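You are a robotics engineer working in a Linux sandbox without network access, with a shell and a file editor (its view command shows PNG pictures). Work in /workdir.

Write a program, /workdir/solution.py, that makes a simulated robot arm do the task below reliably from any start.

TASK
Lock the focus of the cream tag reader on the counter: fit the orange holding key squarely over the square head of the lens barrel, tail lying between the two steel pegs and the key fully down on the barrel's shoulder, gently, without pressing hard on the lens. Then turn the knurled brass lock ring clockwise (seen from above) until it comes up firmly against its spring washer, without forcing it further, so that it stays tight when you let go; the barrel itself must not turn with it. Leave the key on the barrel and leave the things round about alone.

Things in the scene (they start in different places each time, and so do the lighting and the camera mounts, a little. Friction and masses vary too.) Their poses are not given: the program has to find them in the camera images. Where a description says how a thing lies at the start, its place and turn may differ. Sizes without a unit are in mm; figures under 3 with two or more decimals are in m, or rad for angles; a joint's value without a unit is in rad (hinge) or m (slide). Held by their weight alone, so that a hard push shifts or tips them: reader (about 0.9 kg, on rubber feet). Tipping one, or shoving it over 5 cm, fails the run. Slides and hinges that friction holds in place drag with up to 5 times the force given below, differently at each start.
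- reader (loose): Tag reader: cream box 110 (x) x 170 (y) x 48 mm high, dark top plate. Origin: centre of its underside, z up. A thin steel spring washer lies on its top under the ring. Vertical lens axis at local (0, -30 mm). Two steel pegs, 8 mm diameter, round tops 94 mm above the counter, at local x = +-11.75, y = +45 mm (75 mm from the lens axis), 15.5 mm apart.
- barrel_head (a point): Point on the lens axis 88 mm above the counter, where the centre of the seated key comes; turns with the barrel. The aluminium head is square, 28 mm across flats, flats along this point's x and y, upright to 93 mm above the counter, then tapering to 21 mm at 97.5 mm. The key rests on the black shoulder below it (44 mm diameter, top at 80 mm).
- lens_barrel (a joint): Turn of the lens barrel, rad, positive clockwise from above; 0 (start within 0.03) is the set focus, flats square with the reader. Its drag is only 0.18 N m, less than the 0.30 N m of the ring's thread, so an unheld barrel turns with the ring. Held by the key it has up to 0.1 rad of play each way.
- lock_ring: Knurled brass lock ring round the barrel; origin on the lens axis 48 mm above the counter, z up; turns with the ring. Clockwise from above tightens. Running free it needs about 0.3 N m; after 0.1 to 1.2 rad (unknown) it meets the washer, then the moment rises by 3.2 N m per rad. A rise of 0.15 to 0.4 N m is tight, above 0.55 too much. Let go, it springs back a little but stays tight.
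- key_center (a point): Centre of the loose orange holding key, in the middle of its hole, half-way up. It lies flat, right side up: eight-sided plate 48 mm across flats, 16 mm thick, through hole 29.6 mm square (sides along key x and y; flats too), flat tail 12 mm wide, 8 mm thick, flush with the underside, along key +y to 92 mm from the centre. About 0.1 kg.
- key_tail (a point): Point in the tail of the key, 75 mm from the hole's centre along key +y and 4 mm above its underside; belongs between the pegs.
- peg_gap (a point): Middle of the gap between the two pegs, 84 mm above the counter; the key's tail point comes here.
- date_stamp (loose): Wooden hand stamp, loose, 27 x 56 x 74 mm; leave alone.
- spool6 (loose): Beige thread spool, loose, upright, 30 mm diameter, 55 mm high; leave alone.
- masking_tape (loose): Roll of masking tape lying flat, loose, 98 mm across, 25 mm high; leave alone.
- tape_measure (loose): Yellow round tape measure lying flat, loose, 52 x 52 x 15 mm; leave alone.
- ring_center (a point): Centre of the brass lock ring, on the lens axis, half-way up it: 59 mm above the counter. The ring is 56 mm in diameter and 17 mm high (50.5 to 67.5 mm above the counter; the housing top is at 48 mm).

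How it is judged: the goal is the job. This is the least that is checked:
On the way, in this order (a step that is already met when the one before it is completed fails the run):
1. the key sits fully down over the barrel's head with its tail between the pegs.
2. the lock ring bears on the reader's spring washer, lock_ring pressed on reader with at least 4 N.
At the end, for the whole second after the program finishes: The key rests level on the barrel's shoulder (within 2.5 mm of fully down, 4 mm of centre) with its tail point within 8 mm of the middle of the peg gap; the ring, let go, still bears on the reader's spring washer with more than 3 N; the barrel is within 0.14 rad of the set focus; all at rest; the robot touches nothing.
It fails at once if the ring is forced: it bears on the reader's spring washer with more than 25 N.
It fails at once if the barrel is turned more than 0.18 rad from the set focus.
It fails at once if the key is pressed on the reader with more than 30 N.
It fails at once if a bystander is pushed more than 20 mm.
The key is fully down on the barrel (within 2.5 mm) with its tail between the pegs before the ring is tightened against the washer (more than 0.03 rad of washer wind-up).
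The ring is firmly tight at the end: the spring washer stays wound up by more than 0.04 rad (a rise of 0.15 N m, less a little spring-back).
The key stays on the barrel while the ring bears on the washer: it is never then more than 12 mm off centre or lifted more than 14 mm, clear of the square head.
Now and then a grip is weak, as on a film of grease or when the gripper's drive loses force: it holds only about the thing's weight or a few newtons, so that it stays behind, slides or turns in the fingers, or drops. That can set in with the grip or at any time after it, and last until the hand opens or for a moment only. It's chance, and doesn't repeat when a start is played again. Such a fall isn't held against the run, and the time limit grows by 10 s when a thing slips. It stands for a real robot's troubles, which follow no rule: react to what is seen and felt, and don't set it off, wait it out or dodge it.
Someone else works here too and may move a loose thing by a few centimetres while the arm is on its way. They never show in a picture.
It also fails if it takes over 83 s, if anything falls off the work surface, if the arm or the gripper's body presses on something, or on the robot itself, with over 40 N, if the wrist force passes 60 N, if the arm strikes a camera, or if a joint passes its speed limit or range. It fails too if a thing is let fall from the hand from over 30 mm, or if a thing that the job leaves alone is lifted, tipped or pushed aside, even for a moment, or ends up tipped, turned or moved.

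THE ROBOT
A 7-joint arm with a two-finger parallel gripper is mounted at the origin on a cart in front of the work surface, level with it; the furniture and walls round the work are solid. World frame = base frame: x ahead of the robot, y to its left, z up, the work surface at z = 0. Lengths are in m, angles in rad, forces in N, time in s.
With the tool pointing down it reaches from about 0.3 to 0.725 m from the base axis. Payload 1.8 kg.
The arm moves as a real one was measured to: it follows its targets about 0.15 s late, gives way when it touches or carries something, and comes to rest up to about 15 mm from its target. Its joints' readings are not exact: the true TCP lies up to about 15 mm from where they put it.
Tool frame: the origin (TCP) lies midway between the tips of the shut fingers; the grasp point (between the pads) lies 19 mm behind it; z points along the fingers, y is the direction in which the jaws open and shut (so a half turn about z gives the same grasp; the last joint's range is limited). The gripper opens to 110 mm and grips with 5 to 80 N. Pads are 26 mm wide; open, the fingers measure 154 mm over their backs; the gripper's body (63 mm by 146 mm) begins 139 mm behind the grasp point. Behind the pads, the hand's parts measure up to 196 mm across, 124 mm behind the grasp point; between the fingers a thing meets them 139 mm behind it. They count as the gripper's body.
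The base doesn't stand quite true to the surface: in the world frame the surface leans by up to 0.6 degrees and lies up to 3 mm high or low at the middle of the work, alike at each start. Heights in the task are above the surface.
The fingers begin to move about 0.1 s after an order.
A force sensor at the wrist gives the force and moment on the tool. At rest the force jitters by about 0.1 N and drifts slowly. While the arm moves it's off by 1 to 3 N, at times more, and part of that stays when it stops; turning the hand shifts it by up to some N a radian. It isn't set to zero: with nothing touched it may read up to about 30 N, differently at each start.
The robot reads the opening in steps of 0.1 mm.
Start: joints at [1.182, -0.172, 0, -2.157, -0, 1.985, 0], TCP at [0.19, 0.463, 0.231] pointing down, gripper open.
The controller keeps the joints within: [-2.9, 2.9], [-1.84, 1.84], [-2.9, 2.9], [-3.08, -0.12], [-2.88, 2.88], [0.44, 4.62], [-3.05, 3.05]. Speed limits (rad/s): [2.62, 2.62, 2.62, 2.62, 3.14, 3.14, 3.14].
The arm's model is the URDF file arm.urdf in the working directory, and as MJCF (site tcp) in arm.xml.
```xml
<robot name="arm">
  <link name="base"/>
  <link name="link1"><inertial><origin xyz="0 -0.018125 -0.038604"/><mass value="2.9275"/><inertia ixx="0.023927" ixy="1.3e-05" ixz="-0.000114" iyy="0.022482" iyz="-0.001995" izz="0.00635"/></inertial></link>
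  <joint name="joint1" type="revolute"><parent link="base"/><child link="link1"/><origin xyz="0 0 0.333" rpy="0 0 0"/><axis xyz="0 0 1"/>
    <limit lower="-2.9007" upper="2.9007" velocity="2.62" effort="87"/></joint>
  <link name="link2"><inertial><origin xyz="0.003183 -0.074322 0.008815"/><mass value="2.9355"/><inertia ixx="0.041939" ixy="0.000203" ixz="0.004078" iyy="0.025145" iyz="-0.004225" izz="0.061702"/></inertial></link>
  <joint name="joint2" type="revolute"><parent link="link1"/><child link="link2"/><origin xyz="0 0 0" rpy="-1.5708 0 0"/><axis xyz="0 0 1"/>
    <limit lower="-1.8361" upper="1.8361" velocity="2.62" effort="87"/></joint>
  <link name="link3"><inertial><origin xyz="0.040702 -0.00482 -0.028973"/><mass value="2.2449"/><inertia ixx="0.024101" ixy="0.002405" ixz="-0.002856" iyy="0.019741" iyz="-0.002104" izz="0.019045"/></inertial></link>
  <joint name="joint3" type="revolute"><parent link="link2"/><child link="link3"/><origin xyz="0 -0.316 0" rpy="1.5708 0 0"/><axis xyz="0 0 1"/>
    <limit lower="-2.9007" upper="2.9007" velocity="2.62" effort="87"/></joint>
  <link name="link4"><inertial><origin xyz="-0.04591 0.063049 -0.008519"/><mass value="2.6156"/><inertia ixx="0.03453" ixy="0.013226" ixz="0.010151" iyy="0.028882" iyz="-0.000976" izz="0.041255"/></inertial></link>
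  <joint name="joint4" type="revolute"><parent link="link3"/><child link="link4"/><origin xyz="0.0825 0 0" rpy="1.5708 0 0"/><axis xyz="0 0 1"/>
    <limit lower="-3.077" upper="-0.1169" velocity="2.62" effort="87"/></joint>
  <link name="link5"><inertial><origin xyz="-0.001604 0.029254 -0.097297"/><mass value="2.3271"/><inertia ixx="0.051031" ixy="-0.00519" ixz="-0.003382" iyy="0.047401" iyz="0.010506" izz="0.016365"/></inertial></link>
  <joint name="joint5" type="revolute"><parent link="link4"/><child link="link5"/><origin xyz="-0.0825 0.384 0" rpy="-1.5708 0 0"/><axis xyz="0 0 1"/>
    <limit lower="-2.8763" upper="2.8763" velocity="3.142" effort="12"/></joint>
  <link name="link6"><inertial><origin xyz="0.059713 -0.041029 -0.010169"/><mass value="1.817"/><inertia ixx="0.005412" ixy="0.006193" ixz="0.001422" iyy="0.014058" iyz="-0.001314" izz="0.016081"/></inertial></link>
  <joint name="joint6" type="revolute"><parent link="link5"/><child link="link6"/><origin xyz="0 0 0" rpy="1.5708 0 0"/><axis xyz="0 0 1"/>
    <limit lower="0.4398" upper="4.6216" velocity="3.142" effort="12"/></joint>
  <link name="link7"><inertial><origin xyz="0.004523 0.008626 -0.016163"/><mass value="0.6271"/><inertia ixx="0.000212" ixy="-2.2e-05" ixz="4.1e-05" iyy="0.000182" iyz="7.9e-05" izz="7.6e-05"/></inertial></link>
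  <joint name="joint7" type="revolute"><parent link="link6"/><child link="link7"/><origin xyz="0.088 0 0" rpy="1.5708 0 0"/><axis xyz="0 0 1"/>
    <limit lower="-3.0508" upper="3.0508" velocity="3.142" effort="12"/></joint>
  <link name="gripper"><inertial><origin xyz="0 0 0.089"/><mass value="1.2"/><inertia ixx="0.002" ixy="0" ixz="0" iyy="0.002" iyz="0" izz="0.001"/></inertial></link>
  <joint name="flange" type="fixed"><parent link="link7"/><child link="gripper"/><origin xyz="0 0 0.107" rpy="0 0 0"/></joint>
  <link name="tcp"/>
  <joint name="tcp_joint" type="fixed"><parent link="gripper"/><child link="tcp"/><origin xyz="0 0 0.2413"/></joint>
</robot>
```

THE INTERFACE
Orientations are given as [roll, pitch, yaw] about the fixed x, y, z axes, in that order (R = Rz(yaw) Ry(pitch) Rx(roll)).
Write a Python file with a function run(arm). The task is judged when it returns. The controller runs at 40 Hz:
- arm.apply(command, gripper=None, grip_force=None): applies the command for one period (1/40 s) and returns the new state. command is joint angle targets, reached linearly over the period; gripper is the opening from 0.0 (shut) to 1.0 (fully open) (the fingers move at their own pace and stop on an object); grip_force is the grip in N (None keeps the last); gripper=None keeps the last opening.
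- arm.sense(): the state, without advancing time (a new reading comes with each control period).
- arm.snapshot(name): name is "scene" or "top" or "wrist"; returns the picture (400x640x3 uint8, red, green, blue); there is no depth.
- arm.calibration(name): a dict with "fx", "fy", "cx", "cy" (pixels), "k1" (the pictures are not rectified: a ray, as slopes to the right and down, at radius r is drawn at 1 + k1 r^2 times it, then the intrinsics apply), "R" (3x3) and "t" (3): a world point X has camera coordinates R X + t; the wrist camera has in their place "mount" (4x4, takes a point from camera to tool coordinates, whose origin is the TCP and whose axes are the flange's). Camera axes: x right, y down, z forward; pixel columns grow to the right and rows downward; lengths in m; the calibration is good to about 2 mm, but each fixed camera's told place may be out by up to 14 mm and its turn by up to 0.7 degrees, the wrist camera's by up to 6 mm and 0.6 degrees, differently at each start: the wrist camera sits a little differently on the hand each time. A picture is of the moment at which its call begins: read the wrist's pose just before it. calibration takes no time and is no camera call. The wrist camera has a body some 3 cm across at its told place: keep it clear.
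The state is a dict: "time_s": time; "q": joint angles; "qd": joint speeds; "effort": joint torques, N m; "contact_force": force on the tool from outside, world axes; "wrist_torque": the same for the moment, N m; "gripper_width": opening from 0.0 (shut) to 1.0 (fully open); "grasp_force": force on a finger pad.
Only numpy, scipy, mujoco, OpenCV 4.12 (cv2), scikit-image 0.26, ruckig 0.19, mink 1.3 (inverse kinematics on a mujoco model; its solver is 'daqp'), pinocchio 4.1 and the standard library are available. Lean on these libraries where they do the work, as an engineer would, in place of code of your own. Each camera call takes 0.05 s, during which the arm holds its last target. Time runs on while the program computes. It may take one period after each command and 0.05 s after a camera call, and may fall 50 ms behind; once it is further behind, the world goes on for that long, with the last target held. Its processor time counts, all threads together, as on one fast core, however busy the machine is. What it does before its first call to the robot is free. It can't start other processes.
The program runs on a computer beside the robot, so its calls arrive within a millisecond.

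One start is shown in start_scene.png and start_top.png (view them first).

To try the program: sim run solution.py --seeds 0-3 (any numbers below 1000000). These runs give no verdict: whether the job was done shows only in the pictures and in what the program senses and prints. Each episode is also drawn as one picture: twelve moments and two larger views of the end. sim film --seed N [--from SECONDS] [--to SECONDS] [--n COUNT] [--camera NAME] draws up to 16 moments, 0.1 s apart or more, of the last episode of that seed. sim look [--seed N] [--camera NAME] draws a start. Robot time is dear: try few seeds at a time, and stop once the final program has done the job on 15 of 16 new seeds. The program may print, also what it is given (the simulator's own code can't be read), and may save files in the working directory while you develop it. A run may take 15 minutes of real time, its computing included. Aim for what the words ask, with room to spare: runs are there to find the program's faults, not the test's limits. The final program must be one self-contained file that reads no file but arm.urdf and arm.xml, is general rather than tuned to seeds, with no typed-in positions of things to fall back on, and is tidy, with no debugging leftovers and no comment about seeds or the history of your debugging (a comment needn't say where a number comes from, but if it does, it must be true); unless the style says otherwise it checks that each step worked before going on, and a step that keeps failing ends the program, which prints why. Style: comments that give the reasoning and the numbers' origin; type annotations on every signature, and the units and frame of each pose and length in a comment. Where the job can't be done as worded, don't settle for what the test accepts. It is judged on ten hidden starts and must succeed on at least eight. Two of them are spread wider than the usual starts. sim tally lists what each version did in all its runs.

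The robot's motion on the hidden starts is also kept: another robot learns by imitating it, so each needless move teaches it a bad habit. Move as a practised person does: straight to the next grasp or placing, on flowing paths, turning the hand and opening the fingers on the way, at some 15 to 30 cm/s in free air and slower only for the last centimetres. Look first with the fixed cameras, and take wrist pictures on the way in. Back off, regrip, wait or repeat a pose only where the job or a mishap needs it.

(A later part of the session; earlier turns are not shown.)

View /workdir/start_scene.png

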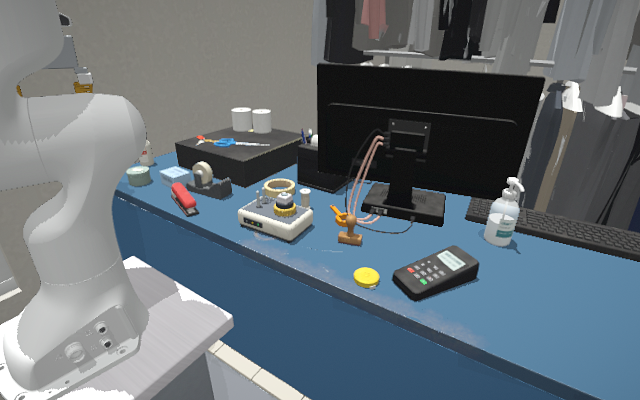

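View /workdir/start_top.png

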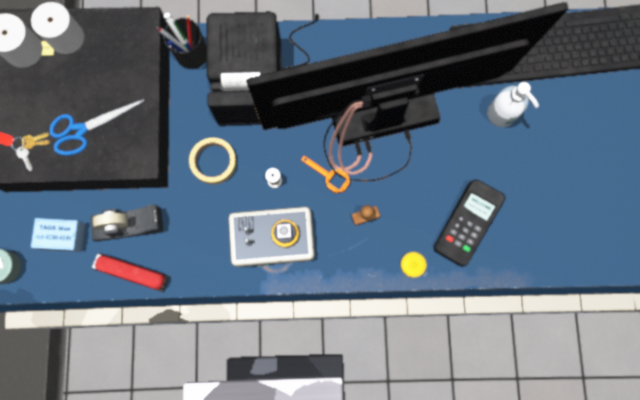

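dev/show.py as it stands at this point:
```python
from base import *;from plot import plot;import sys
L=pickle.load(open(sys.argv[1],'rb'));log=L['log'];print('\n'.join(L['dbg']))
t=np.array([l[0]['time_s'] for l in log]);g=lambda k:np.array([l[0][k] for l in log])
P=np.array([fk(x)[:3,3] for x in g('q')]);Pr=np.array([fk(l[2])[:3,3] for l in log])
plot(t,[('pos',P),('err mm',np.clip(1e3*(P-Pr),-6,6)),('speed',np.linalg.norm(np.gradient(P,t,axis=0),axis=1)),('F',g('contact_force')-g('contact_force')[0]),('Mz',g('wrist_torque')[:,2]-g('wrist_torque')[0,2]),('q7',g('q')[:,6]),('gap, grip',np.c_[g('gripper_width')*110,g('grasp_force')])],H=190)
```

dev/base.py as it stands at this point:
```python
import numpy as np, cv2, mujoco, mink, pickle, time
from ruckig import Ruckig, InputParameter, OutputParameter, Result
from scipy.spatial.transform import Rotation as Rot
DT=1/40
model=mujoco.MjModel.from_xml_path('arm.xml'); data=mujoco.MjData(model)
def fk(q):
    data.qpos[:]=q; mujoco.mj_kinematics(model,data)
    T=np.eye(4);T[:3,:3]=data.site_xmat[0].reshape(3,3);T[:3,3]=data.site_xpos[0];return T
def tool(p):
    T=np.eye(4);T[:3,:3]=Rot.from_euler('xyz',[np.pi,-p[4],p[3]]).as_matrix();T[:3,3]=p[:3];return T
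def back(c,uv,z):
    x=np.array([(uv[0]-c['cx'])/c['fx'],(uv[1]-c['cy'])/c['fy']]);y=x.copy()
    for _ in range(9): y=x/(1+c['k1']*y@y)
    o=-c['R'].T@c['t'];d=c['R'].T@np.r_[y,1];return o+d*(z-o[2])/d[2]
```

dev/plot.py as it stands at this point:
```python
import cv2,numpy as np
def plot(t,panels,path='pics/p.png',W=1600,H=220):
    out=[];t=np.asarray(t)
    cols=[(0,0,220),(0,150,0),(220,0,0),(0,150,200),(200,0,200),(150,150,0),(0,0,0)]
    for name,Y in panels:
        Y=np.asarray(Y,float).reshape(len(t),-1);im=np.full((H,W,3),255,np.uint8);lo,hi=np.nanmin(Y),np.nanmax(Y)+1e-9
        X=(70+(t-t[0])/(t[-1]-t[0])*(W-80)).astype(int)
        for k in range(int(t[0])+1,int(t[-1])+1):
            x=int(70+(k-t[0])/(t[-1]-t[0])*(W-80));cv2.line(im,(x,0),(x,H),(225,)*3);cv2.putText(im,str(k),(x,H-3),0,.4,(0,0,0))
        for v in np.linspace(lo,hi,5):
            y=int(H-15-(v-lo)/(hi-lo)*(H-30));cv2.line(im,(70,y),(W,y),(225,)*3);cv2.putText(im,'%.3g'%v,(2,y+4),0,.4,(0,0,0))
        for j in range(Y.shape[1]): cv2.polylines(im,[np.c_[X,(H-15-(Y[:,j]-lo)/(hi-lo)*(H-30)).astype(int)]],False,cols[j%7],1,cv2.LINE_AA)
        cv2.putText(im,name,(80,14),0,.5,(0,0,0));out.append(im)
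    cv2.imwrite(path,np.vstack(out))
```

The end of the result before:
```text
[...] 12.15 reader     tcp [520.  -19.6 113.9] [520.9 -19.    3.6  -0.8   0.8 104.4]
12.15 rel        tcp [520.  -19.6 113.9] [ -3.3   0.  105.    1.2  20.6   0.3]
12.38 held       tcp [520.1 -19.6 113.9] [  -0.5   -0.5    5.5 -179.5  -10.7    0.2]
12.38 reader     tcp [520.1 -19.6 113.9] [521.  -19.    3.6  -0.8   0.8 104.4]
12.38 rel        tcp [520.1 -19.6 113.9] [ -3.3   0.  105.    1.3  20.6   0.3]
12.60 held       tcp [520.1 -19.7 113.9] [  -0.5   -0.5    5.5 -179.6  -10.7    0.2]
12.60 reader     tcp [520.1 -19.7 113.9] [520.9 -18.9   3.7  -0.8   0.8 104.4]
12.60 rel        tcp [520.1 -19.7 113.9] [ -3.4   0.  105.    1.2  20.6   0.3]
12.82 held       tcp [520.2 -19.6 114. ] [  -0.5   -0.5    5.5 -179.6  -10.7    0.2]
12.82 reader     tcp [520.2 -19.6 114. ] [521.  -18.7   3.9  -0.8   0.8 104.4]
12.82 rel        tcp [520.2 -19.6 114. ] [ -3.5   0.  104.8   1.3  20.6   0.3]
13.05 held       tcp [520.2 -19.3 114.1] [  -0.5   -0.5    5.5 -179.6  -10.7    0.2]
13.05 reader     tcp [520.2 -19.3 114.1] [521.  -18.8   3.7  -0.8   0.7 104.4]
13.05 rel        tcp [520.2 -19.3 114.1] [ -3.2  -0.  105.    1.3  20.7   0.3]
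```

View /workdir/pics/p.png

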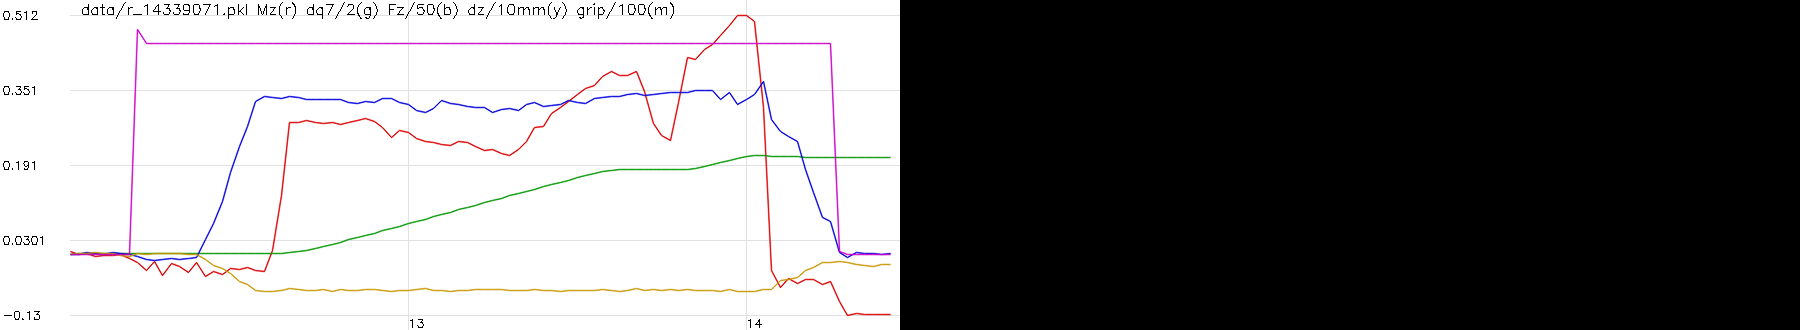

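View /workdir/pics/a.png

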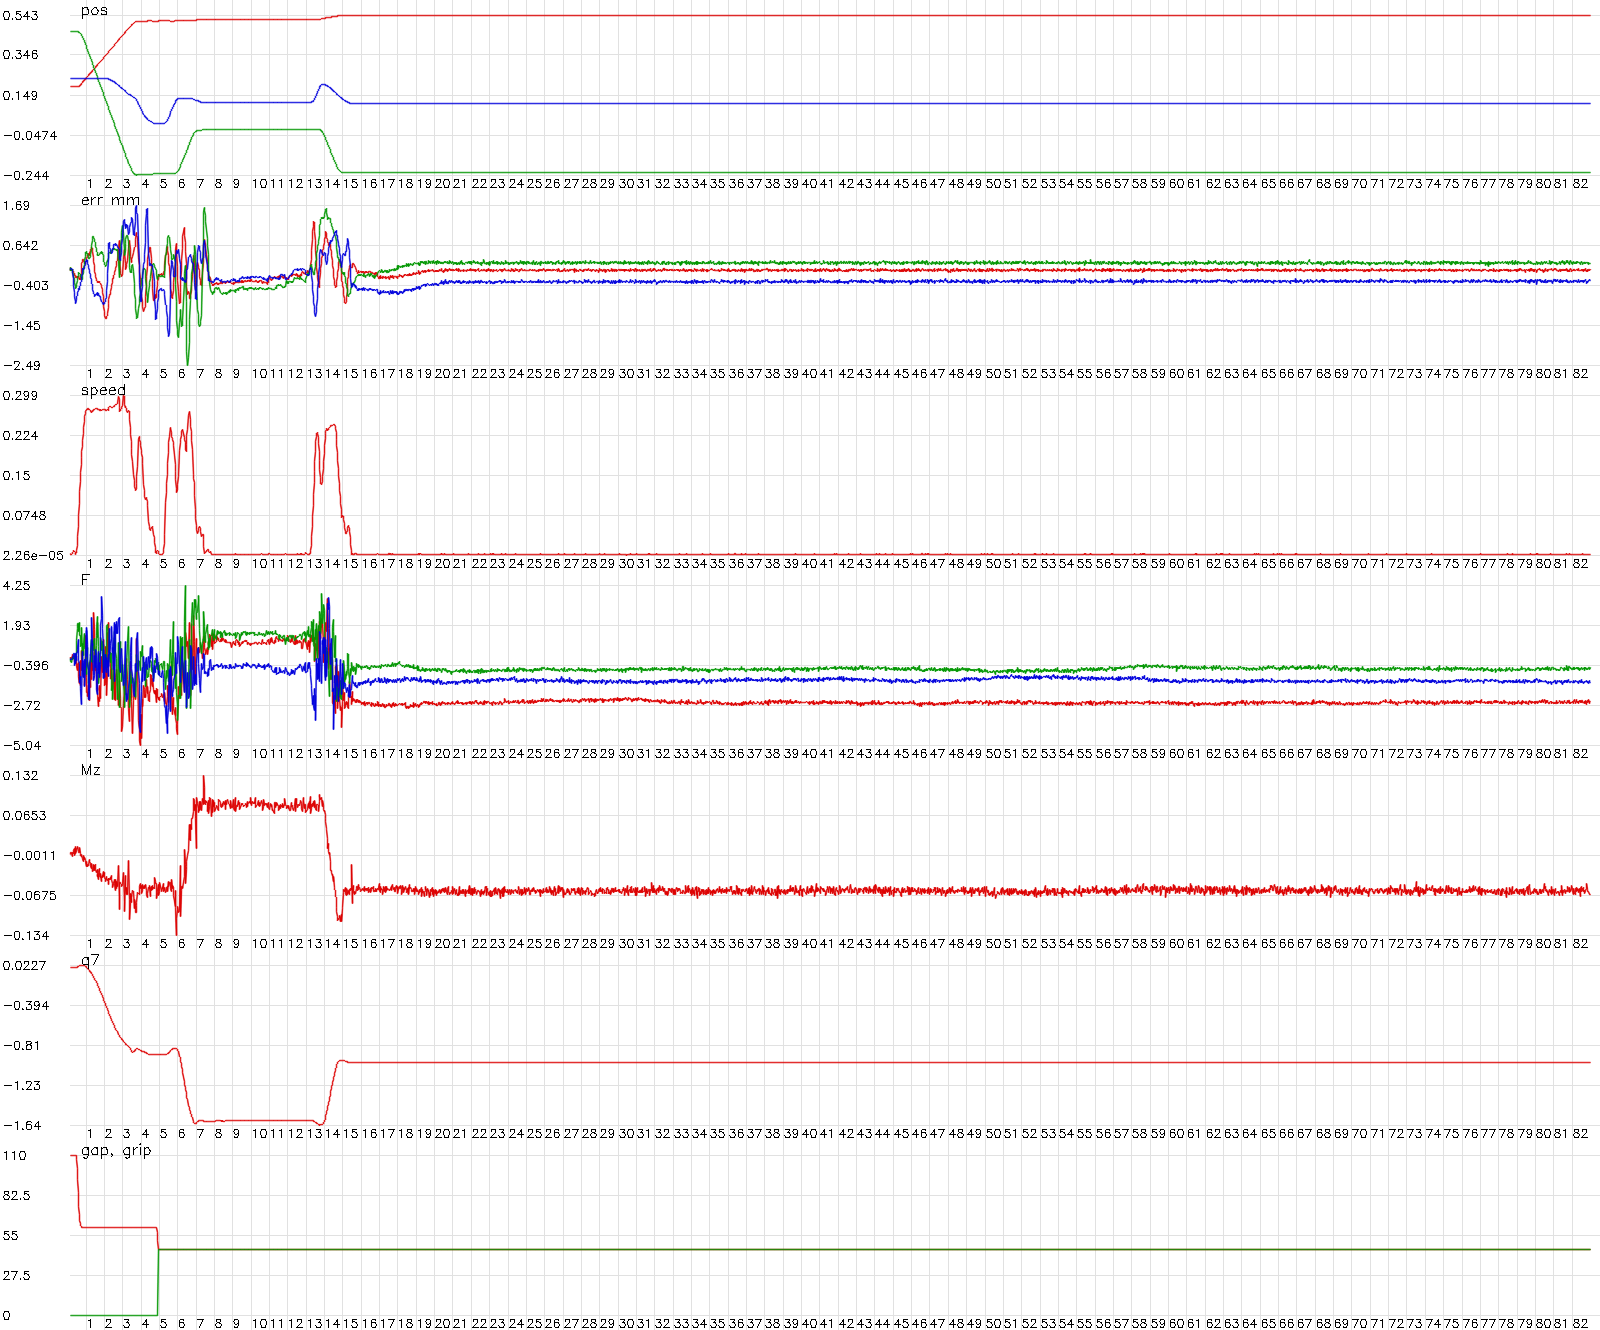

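```bash
cd /workdir; python dev/show.py data/r_14339071.pkl | tail -9; python dev/show.py data/r_13734089.pkl | grep held | awk 'NR%3==0' | head -14; cat > dev/an13.py <<'E'
from base import *;from plot import plot;import sys
L=pickle.load(open(sys.argv[1],'rb'));t0,t1=float(sys.argv[2]),float(sys.argv[3])
for l in L['log']:
    s=l[0]
    if t0<s['time_s']<t1: T=fk(s['q']);print('%.3f yaw %.4f Mz %.3f eff7 %.3f gap %.1f'%(s['time_s'],np.arctan2(T[1,0],T[0,0]),s['wrist_torque'][2],s['effort'][6],s['gripper_width']*110),s['contact_force'].round(1),(T[:3,3]*1e3).round(1))
E
python dev/an13.py data/r_14339071.pkl 12.05 14.45
```

```text
 9.10 rel        tcp [ 466.8 -133.4   94.8] [ 0.4 -0.9 88.   0.7 18.9  0.3]
10.88 reader     tcp [ 464.3 -136.6   80.2] [ 466.6 -135.2    3.5   -1.     0.8   85.4]
10.88 seated     tcp [ 464.3 -136.6   80.2] [-0.9 -0.4  0.1  0.5  0.8 -0.8]
11.15 reader     tcp [ 465.6 -136.5   77.2] [ 466.5 -135.4    3.5   -1.     0.9   85.4]
11.43 reader     tcp [ 464.4 -135.    62.7] [ 466.  -135.1    3.3   -0.8    0.8   85.3]
11.70 reader     tcp [ 465.  -135.4   58.9] [ 465.5 -135.2    3.    -0.7    0.8   85.3]
13.95 stop a=0.398 level=0.224 rise=0.266 met=0.30581619707250374 (True, False, np.False_) tcp [ 463.9 -134.3   58. ] 
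15.40 reader     tcp [ 463.8 -134.1  140.1] [ 465.3 -139.1    2.6   -0.6    1.1   85.1]
15.40 seated     tcp [ 463.8 -134.1  140.1] [-0.6 -0.4  0.6 -0.4  0.6 -0.7]
 5.53 held       tcp [ 475.3 -214.9   48.3] [  -0.9   -0.4    5.7 -179.9  -10.4    0.2]
 6.22 held       tcp [ 455.2 -159.9  131.7] [  -0.9   -0.3    5.9 -179.8  -10.4    0.1]
 6.97 held       tcp [428.4 -86.8 115.4] [  -0.5   -0.4    4.7 -179.7  -11.4    0.1]
 7.72 held       tcp [429.6 -86.  113.8] [  -0.8   -0.5    6.2 -179.5  -12.5    0.1]
 8.43 held       tcp [429.5 -86.4 116.5] [  -1.    -0.4    7.5 -179.7  -13.6    0. ]
 9.10 held       tcp [429.8 -85.4 116.3] [  -1.    -0.5    7.4 -179.6  -13.7    0.1]
 9.78 held       tcp [429.7 -85.3 116.2] [  -1.    -0.5    7.5 -179.6  -13.6    0.1]
10.45 held       tcp [429.5 -85.2 116.1] [  -1.    -0.4    7.5 -179.8  -13.6    0.1]
11.12 held       tcp [429.6 -85.2 116.2] [  -1.    -0.5    7.6 -179.6  -13.5    0.1]
11.80 held       tcp [429.6 -85.3 116.2] [  -1.    -0.4    7.6 -179.7  -13.5    0.1]
12.47 held       tcp [429.6 -85.3 116.2] [  -1.1   -0.4    7.6 -179.7  -13.5    0. ]
13.15 held       tcp [429.6 -85.3 116.2] [  -1.    -0.4    7.6 -179.7  -13.5    0.1]
12.075 yaw 2.2285 Mz 0.513 eff7 0.313 gap 68.0 [-8.5 14.5  1.9] [ 464.5 -134.5   58.7]
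12.100 yaw 2.2285 Mz 0.516 eff7 0.182 gap 68.0 [-8.2 14.3  1.7] [ 464.5 -134.5   58.7]
12.125 yaw 2.2285 Mz 0.514 eff7 0.038 gap 68.0 [-8.1 14.3  2. ] [ 464.5 -134.5   58.7]
12.150 yaw 2.2284 Mz 0.518 eff7 0.061 gap 65.0 [-8.1 14.4  1.8] [ 464.4 -134.5   58.7]
12.175 yaw 2.2286 Mz 0.508 eff7 0.034 gap 59.0 [-8.  14.2  1.8] [ 464.4 -134.5   58.7]
12.200 yaw 2.2284 Mz 0.500 eff7 0.053 gap 52.3 [-6.9 15.3  1.5] [ 464.5 -134.5   58.7]
12.225 yaw 2.2286 Mz 0.484 eff7 0.034 gap 52.3 [-7.3 14.8  1.2] [ 464.5 -134.4   58.7]
12.250 yaw 2.2286 Mz 0.503 eff7 0.065 gap 52.3 [-7.2 14.6  1.1] [ 464.5 -134.5   58.7]
12.275 yaw 2.2286 Mz 0.473 eff7 0.008 gap 52.3 [-7.1 14.6  1.2] [ 464.5 -134.4   58.7]
12.300 yaw 2.2286 Mz 0.497 eff7 0.011 gap 52.3 [-7.  14.7  1.3] [ 464.5 -134.5   58.7]
12.325 yaw 2.2286 Mz 0.492 eff7 0.042 gap 52.3 [-7.  14.6  1.2] [ 464.5 -134.4   58.7]
12.350 yaw 2.2287 Mz 0.478 eff7 0.072 gap 52.3 [-7.1 14.4  1.3] [ 464.5 -134.4   58.7]
12.375 yaw 2.2286 Mz 0.500 eff7 0.047 gap 52.3 [-7.  14.7  1.4] [ 464.5 -134.5   58.7]
12.400 yaw 2.2286 Mz 0.470 eff7 0.043 gap 52.3 [-6.5 14.5  3.4] [ 464.3 -134.4   58.6]
12.425 yaw 2.2287 Mz 0.481 eff7 0.006 gap 52.3 [-5.9 14.3  5.1] [ 464.2 -134.4   58.5]
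12.450 yaw 2.2286 Mz 0.474 eff7 0.012 gap 52.3 [-5.8 14.3  7.5] [ 464.2 -134.4   58.4]
12.475 yaw 2.2287 Mz 0.486 eff7 0.059 gap 52.3 [-5.9 14.3 10.5] [ 464.1 -134.3   58.3]
12.500 yaw 2.2286 Mz 0.486 eff7 0.071 gap 52.3 [-5.9 14.3 13.3] [ 464.  -134.3   58.1]
12.525 yaw 2.2286 Mz 0.490 eff7 -0.007 gap 52.3 [-6.  14.4 15.5] [ 464.  -134.3   58.1]
12.550 yaw 2.2285 Mz 0.483 eff7 0.182 gap 52.3 [-6.  14.2 18.1] [ 463.9 -134.3   57.9]
12.575 yaw 2.2286 Mz 0.480 eff7 0.347 gap 52.3 [-6.1 14.1 18.6] [ 463.9 -134.3   57.9]
12.600 yaw 2.2282 Mz 0.527 eff7 0.468 gap 52.3 [-6.  13.9 18.5] [ 463.9 -134.3   57.9]
12.625 yaw 2.2268 Mz 0.644 eff7 0.612 gap 52.3 [-5.7 13.8 18.5] [ 463.9 -134.3   57.9]
12.650 yaw 2.2247 Mz 0.799 eff7 0.773 gap 52.3 [-6.2 14.  18.7] [ 463.9 -134.3   58. ]
12.675 yaw 2.2208 Mz 0.799 eff7 0.862 gap 52.3 [-6.5 14.1 18.6] [ 463.9 -134.3   58. ]
12.700 yaw 2.2146 Mz 0.805 eff7 0.823 gap 52.3 [-6.9 14.2 18.3] [ 463.9 -134.3   57.9]
12.725 yaw 2.2068 Mz 0.800 eff7 0.775 gap 52.3 [-7.2 13.9 18.3] [ 463.9 -134.3   57.9]
12.750 yaw 2.1977 Mz 0.798 eff7 0.741 gap 52.3 [-6.9 14.1 18.4] [ 463.9 -134.3   58. ]
12.775 yaw 2.1885 Mz 0.799 eff7 0.720 gap 52.3 [-5.9 13.8 18.4] [ 463.9 -134.3   57.9]
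12.800 yaw 2.1789 Mz 0.796 eff7 0.700 gap 52.3 [-6.9 14.5 18.3] [ 463.9 -134.3   57.9]
12.825 yaw 2.1693 Mz 0.800 eff7 0.724 gap 52.3 [-6.6 14.9 18. ] [ 463.9 -134.3   57.9]
12.850 yaw 2.1598 Mz 0.804 eff7 0.745 gap 52.3 [-6.8 14.6 17.9] [ 463.9 -134.3   57.9]
12.875 yaw 2.1499 Mz 0.807 eff7 0.714 gap 52.3 [-7.  15.  18.2] [ 463.9 -134.3   58. ]
12.900 yaw 2.1402 Mz 0.801 eff7 0.769 gap 52.3 [-6.3 15.  18. ] [ 463.9 -134.3   57.9]
12.925 yaw 2.1304 Mz 0.789 eff7 0.691 gap 52.3 [-6.1 14.6 18.5] [ 463.9 -134.3   57.9]
12.950 yaw 2.1207 Mz 0.768 eff7 0.704 gap 52.3 [-5.4 14.3 18.4] [ 463.9 -134.3   57.9]
12.975 yaw 2.1106 Mz 0.783 eff7 0.695 gap 52.3 [-5.7 14.3 18. ] [ 463.9 -134.3   57.9]
13.000 yaw 2.1007 Mz 0.778 eff7 0.719 gap 52.3 [-6.1 14.1 17.8] [ 463.9 -134.3   57.9]
13.025 yaw 2.0908 Mz 0.765 eff7 0.701 gap 52.3 [-5.3 14.1 17.1] [ 463.9 -134.3   57.9]
13.050 yaw 2.0810 Mz 0.760 eff7 0.695 gap 52.3 [-4.8 14.1 17. ] [ 463.9 -134.3   58. ]
13.075 yaw 2.0711 Mz 0.757 eff7 0.683 gap 52.3 [-4.5 14.3 17.4] [ 463.9 -134.3   57.9]
13.100 yaw 2.0609 Mz 0.752 eff7 0.696 gap 52.3 [-5.6 14.2 18.2] [ 463.9 -134.3   57.9]
13.125 yaw 2.0511 Mz 0.750 eff7 0.702 gap 52.3 [-4.6 15.1 17.9] [ 463.9 -134.3   57.9]
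13.150 yaw 2.0412 Mz 0.760 eff7 0.747 gap 52.3 [-4.7 15.4 17.8] [ 463.9 -134.2   57.9]
13.175 yaw 2.0311 Mz 0.758 eff7 0.698 gap 52.3 [-4.9 15.1 17.6] [ 463.9 -134.3   57.9]
13.200 yaw 2.0212 Mz 0.750 eff7 0.705 gap 52.3 [-5.2 15.3 17.5] [ 463.9 -134.3   58. ]
13.225 yaw 2.0112 Mz 0.741 eff7 0.704 gap 52.3 [-4.7 14.4 17.5] [ 463.9 -134.3   58. ]
13.250 yaw 2.0010 Mz 0.742 eff7 0.729 gap 52.3 [-5.3 14.2 16.9] [ 463.9 -134.3   57.9]
13.275 yaw 1.9912 Mz 0.734 eff7 0.734 gap 52.3 [-5.3 13.7 17.2] [ 463.9 -134.3   57.9]
13.300 yaw 1.9812 Mz 0.729 eff7 0.710 gap 52.3 [-5.5 13.8 17.3] [ 463.9 -134.3   57.9]
13.325 yaw 1.9712 Mz 0.742 eff7 0.724 gap 52.3 [-5.2 13.9 17.1] [ 463.9 -134.3   57.9]
13.350 yaw 1.9615 Mz 0.758 eff7 0.736 gap 52.3 [-5.4 14.  17.8] [ 463.9 -134.2   57.9]
13.375 yaw 1.9517 Mz 0.790 eff7 0.766 gap 52.3 [-5.7 14.5 18. ] [ 463.9 -134.3   58. ]
13.400 yaw 1.9420 Mz 0.792 eff7 0.775 gap 52.3 [-5.7 14.7 17.6] [ 463.9 -134.3   57.9]
13.425 yaw 1.9325 Mz 0.819 eff7 0.784 gap 52.3 [-6.3 15.  17.7] [ 463.9 -134.3   57.9]
13.450 yaw 1.9229 Mz 0.831 eff7 0.787 gap 52.3 [-6.2 14.7 17.8] [ 463.9 -134.3   57.9]
13.475 yaw 1.9136 Mz 0.845 eff7 0.858 gap 52.3 [-6.8 15.1 18.2] [ 463.9 -134.3   57.9]
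13.500 yaw 1.9042 Mz 0.861 eff7 0.836 gap 52.3 [-6.5 15.6 18. ] [ 463.9 -134.3   57.9]
13.525 yaw 1.8949 Mz 0.873 eff7 0.824 gap 52.3 [-6.6 15.9 17.9] [ 463.9 -134.3   57.9]
13.550 yaw 1.8861 Mz 0.879 eff7 0.797 gap 52.3 [-6.5 15.6 18.4] [ 463.9 -134.3   57.9]
13.575 yaw 1.8785 Mz 0.897 eff7 0.775 gap 52.3 [-6.5 14.9 18.5] [ 463.9 -134.3   58. ]
13.600 yaw 1.8725 Mz 0.908 eff7 0.767 gap 52.3 [-6.6 15.6 18.7] [ 463.9 -134.3   57.9]
13.625 yaw 1.8688 Mz 0.901 eff7 0.737 gap 52.3 [-6.6 15.2 18.7] [ 463.9 -134.2   57.9]
13.650 yaw 1.8674 Mz 0.899 eff7 0.697 gap 52.3 [-6.5 14.9 18.8] [ 463.9 -134.3   57.9]
13.675 yaw 1.8675 Mz 0.910 eff7 0.299 gap 52.3 [-6.5 14.9 19. ] [ 464.  -134.2   58. ]
13.700 yaw 1.8677 Mz 0.867 eff7 0.098 gap 52.3 [-6.7 14.8 18.8] [ 463.9 -134.3   57.9]
13.725 yaw 1.8687 Mz 0.798 eff7 0.063 gap 52.3 [-6.4 14.9 18.8] [ 463.9 -134.2   58. ]
13.750 yaw 1.8690 Mz 0.772 eff7 0.189 gap 52.3 [-6.3 14.9 19. ] [ 463.9 -134.3   57.9]
13.775 yaw 1.8691 Mz 0.760 eff7 0.776 gap 52.3 [-6.5 14.9 19.1] [ 463.9 -134.2   57.9]
13.800 yaw 1.8684 Mz 0.843 eff7 0.959 gap 52.3 [-6.4 14.8 19.1] [ 463.9 -134.3   57.9]
13.825 yaw 1.8662 Mz 0.938 eff7 1.154 gap 52.3 [-6.3 14.7 19.1] [ 463.9 -134.3   58. ]
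13.850 yaw 1.8624 Mz 0.935 eff7 1.078 gap 52.3 [-6.2 14.8 19.2] [ 463.9 -134.3   57.9]
13.875 yaw 1.8565 Mz 0.957 eff7 1.137 gap 52.3 [-6.4 14.3 19.3] [ 463.9 -134.2   57.9]
13.900 yaw 1.8487 Mz 0.966 eff7 1.032 gap 52.3 [-7.  14.9 19.3] [ 463.9 -134.2   57.9]
13.925 yaw 1.8397 Mz 0.985 eff7 1.035 gap 52.3 [-6.9 15.  18.4] [ 463.9 -134.3   57.9]
13.950 yaw 1.8304 Mz 1.008 eff7 0.966 gap 52.3 [-7.1 15.3 19. ] [ 463.9 -134.3   58. ]
13.975 yaw 1.8213 Mz 1.029 eff7 0.955 gap 52.3 [-7.2 15.5 17.8] [ 463.9 -134.2   57.9]
14.000 yaw 1.8129 Mz 1.030 eff7 0.931 gap 52.3 [-7.4 15.7 18.3] [ 463.9 -134.2   57.9]
14.025 yaw 1.8061 Mz 1.016 eff7 0.235 gap 52.3 [-6.4 14.9 18.9] [ 463.8 -134.2   57.9]
14.050 yaw 1.8075 Mz 0.833 eff7 -0.112 gap 52.3 [-6.2 13.9 20.2] [ 464.  -134.2   57.9]
14.075 yaw 1.8120 Mz 0.483 eff7 -0.039 gap 52.3 [-8.3 14.8 16.2] [ 463.9 -134.1   58. ]
14.100 yaw 1.8136 Mz 0.447 eff7 -0.266 gap 52.3 [-7.9 14.8 14.9] [ 464.1 -134.2   58.1]
14.125 yaw 1.8142 Mz 0.465 eff7 -0.307 gap 52.3 [-8.1 14.8 14.3] [ 464.2 -134.2   58.2]
14.150 yaw 1.8148 Mz 0.455 eff7 -0.263 gap 52.3 [-8.2 15.  13.8] [ 464.2 -134.2   58.2]
14.175 yaw 1.8150 Mz 0.464 eff7 -0.318 gap 52.3 [-8.4 15.1 10.9] [ 464.3 -134.3   58.4]
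14.200 yaw 1.8154 Mz 0.463 eff7 -0.310 gap 52.3 [-8.4 15.1  8.4] [ 464.4 -134.3   58.4]
14.225 yaw 1.8156 Mz 0.454 eff7 -0.259 gap 52.3 [-8.3 15.   5.7] [ 464.4 -134.3   58.5]
14.250 yaw 1.8157 Mz 0.460 eff7 -0.224 gap 52.3 [-8.4 14.9  5.3] [ 464.4 -134.3   58.5]
14.275 yaw 1.8160 Mz 0.416 eff7 -0.349 gap 55.4 [-7.5 14.3  2. ] [ 464.5 -134.3   58.6]
14.300 yaw 1.8159 Mz 0.388 eff7 -0.290 gap 60.3 [-7.2 14.7  1.4] [ 464.4 -134.3   58.5]
14.325 yaw 1.8159 Mz 0.392 eff7 -0.313 gap 63.4 [-7.2 15.3  1.9] [ 464.4 -134.3   58.5]
14.350 yaw 1.8160 Mz 0.390 eff7 -0.306 gap 65.3 [-7.2 14.7  1.9] [ 464.3 -134.3   58.5]
14.375 yaw 1.8159 Mz 0.390 eff7 -0.333 gap 66.4 [-6.9 14.5  1.8] [ 464.3 -134.3   58.4]
14.400 yaw 1.8160 Mz 0.388 eff7 -0.313 gap 67.1 [-7.2 15.1  1.8] [ 464.4 -134.3   58.5]
14.425 yaw 1.8160 Mz 0.390 eff7 -0.325 gap 67.5 [-7.2 14.8  1.9] [ 464.4 -134.3   58.5]
```

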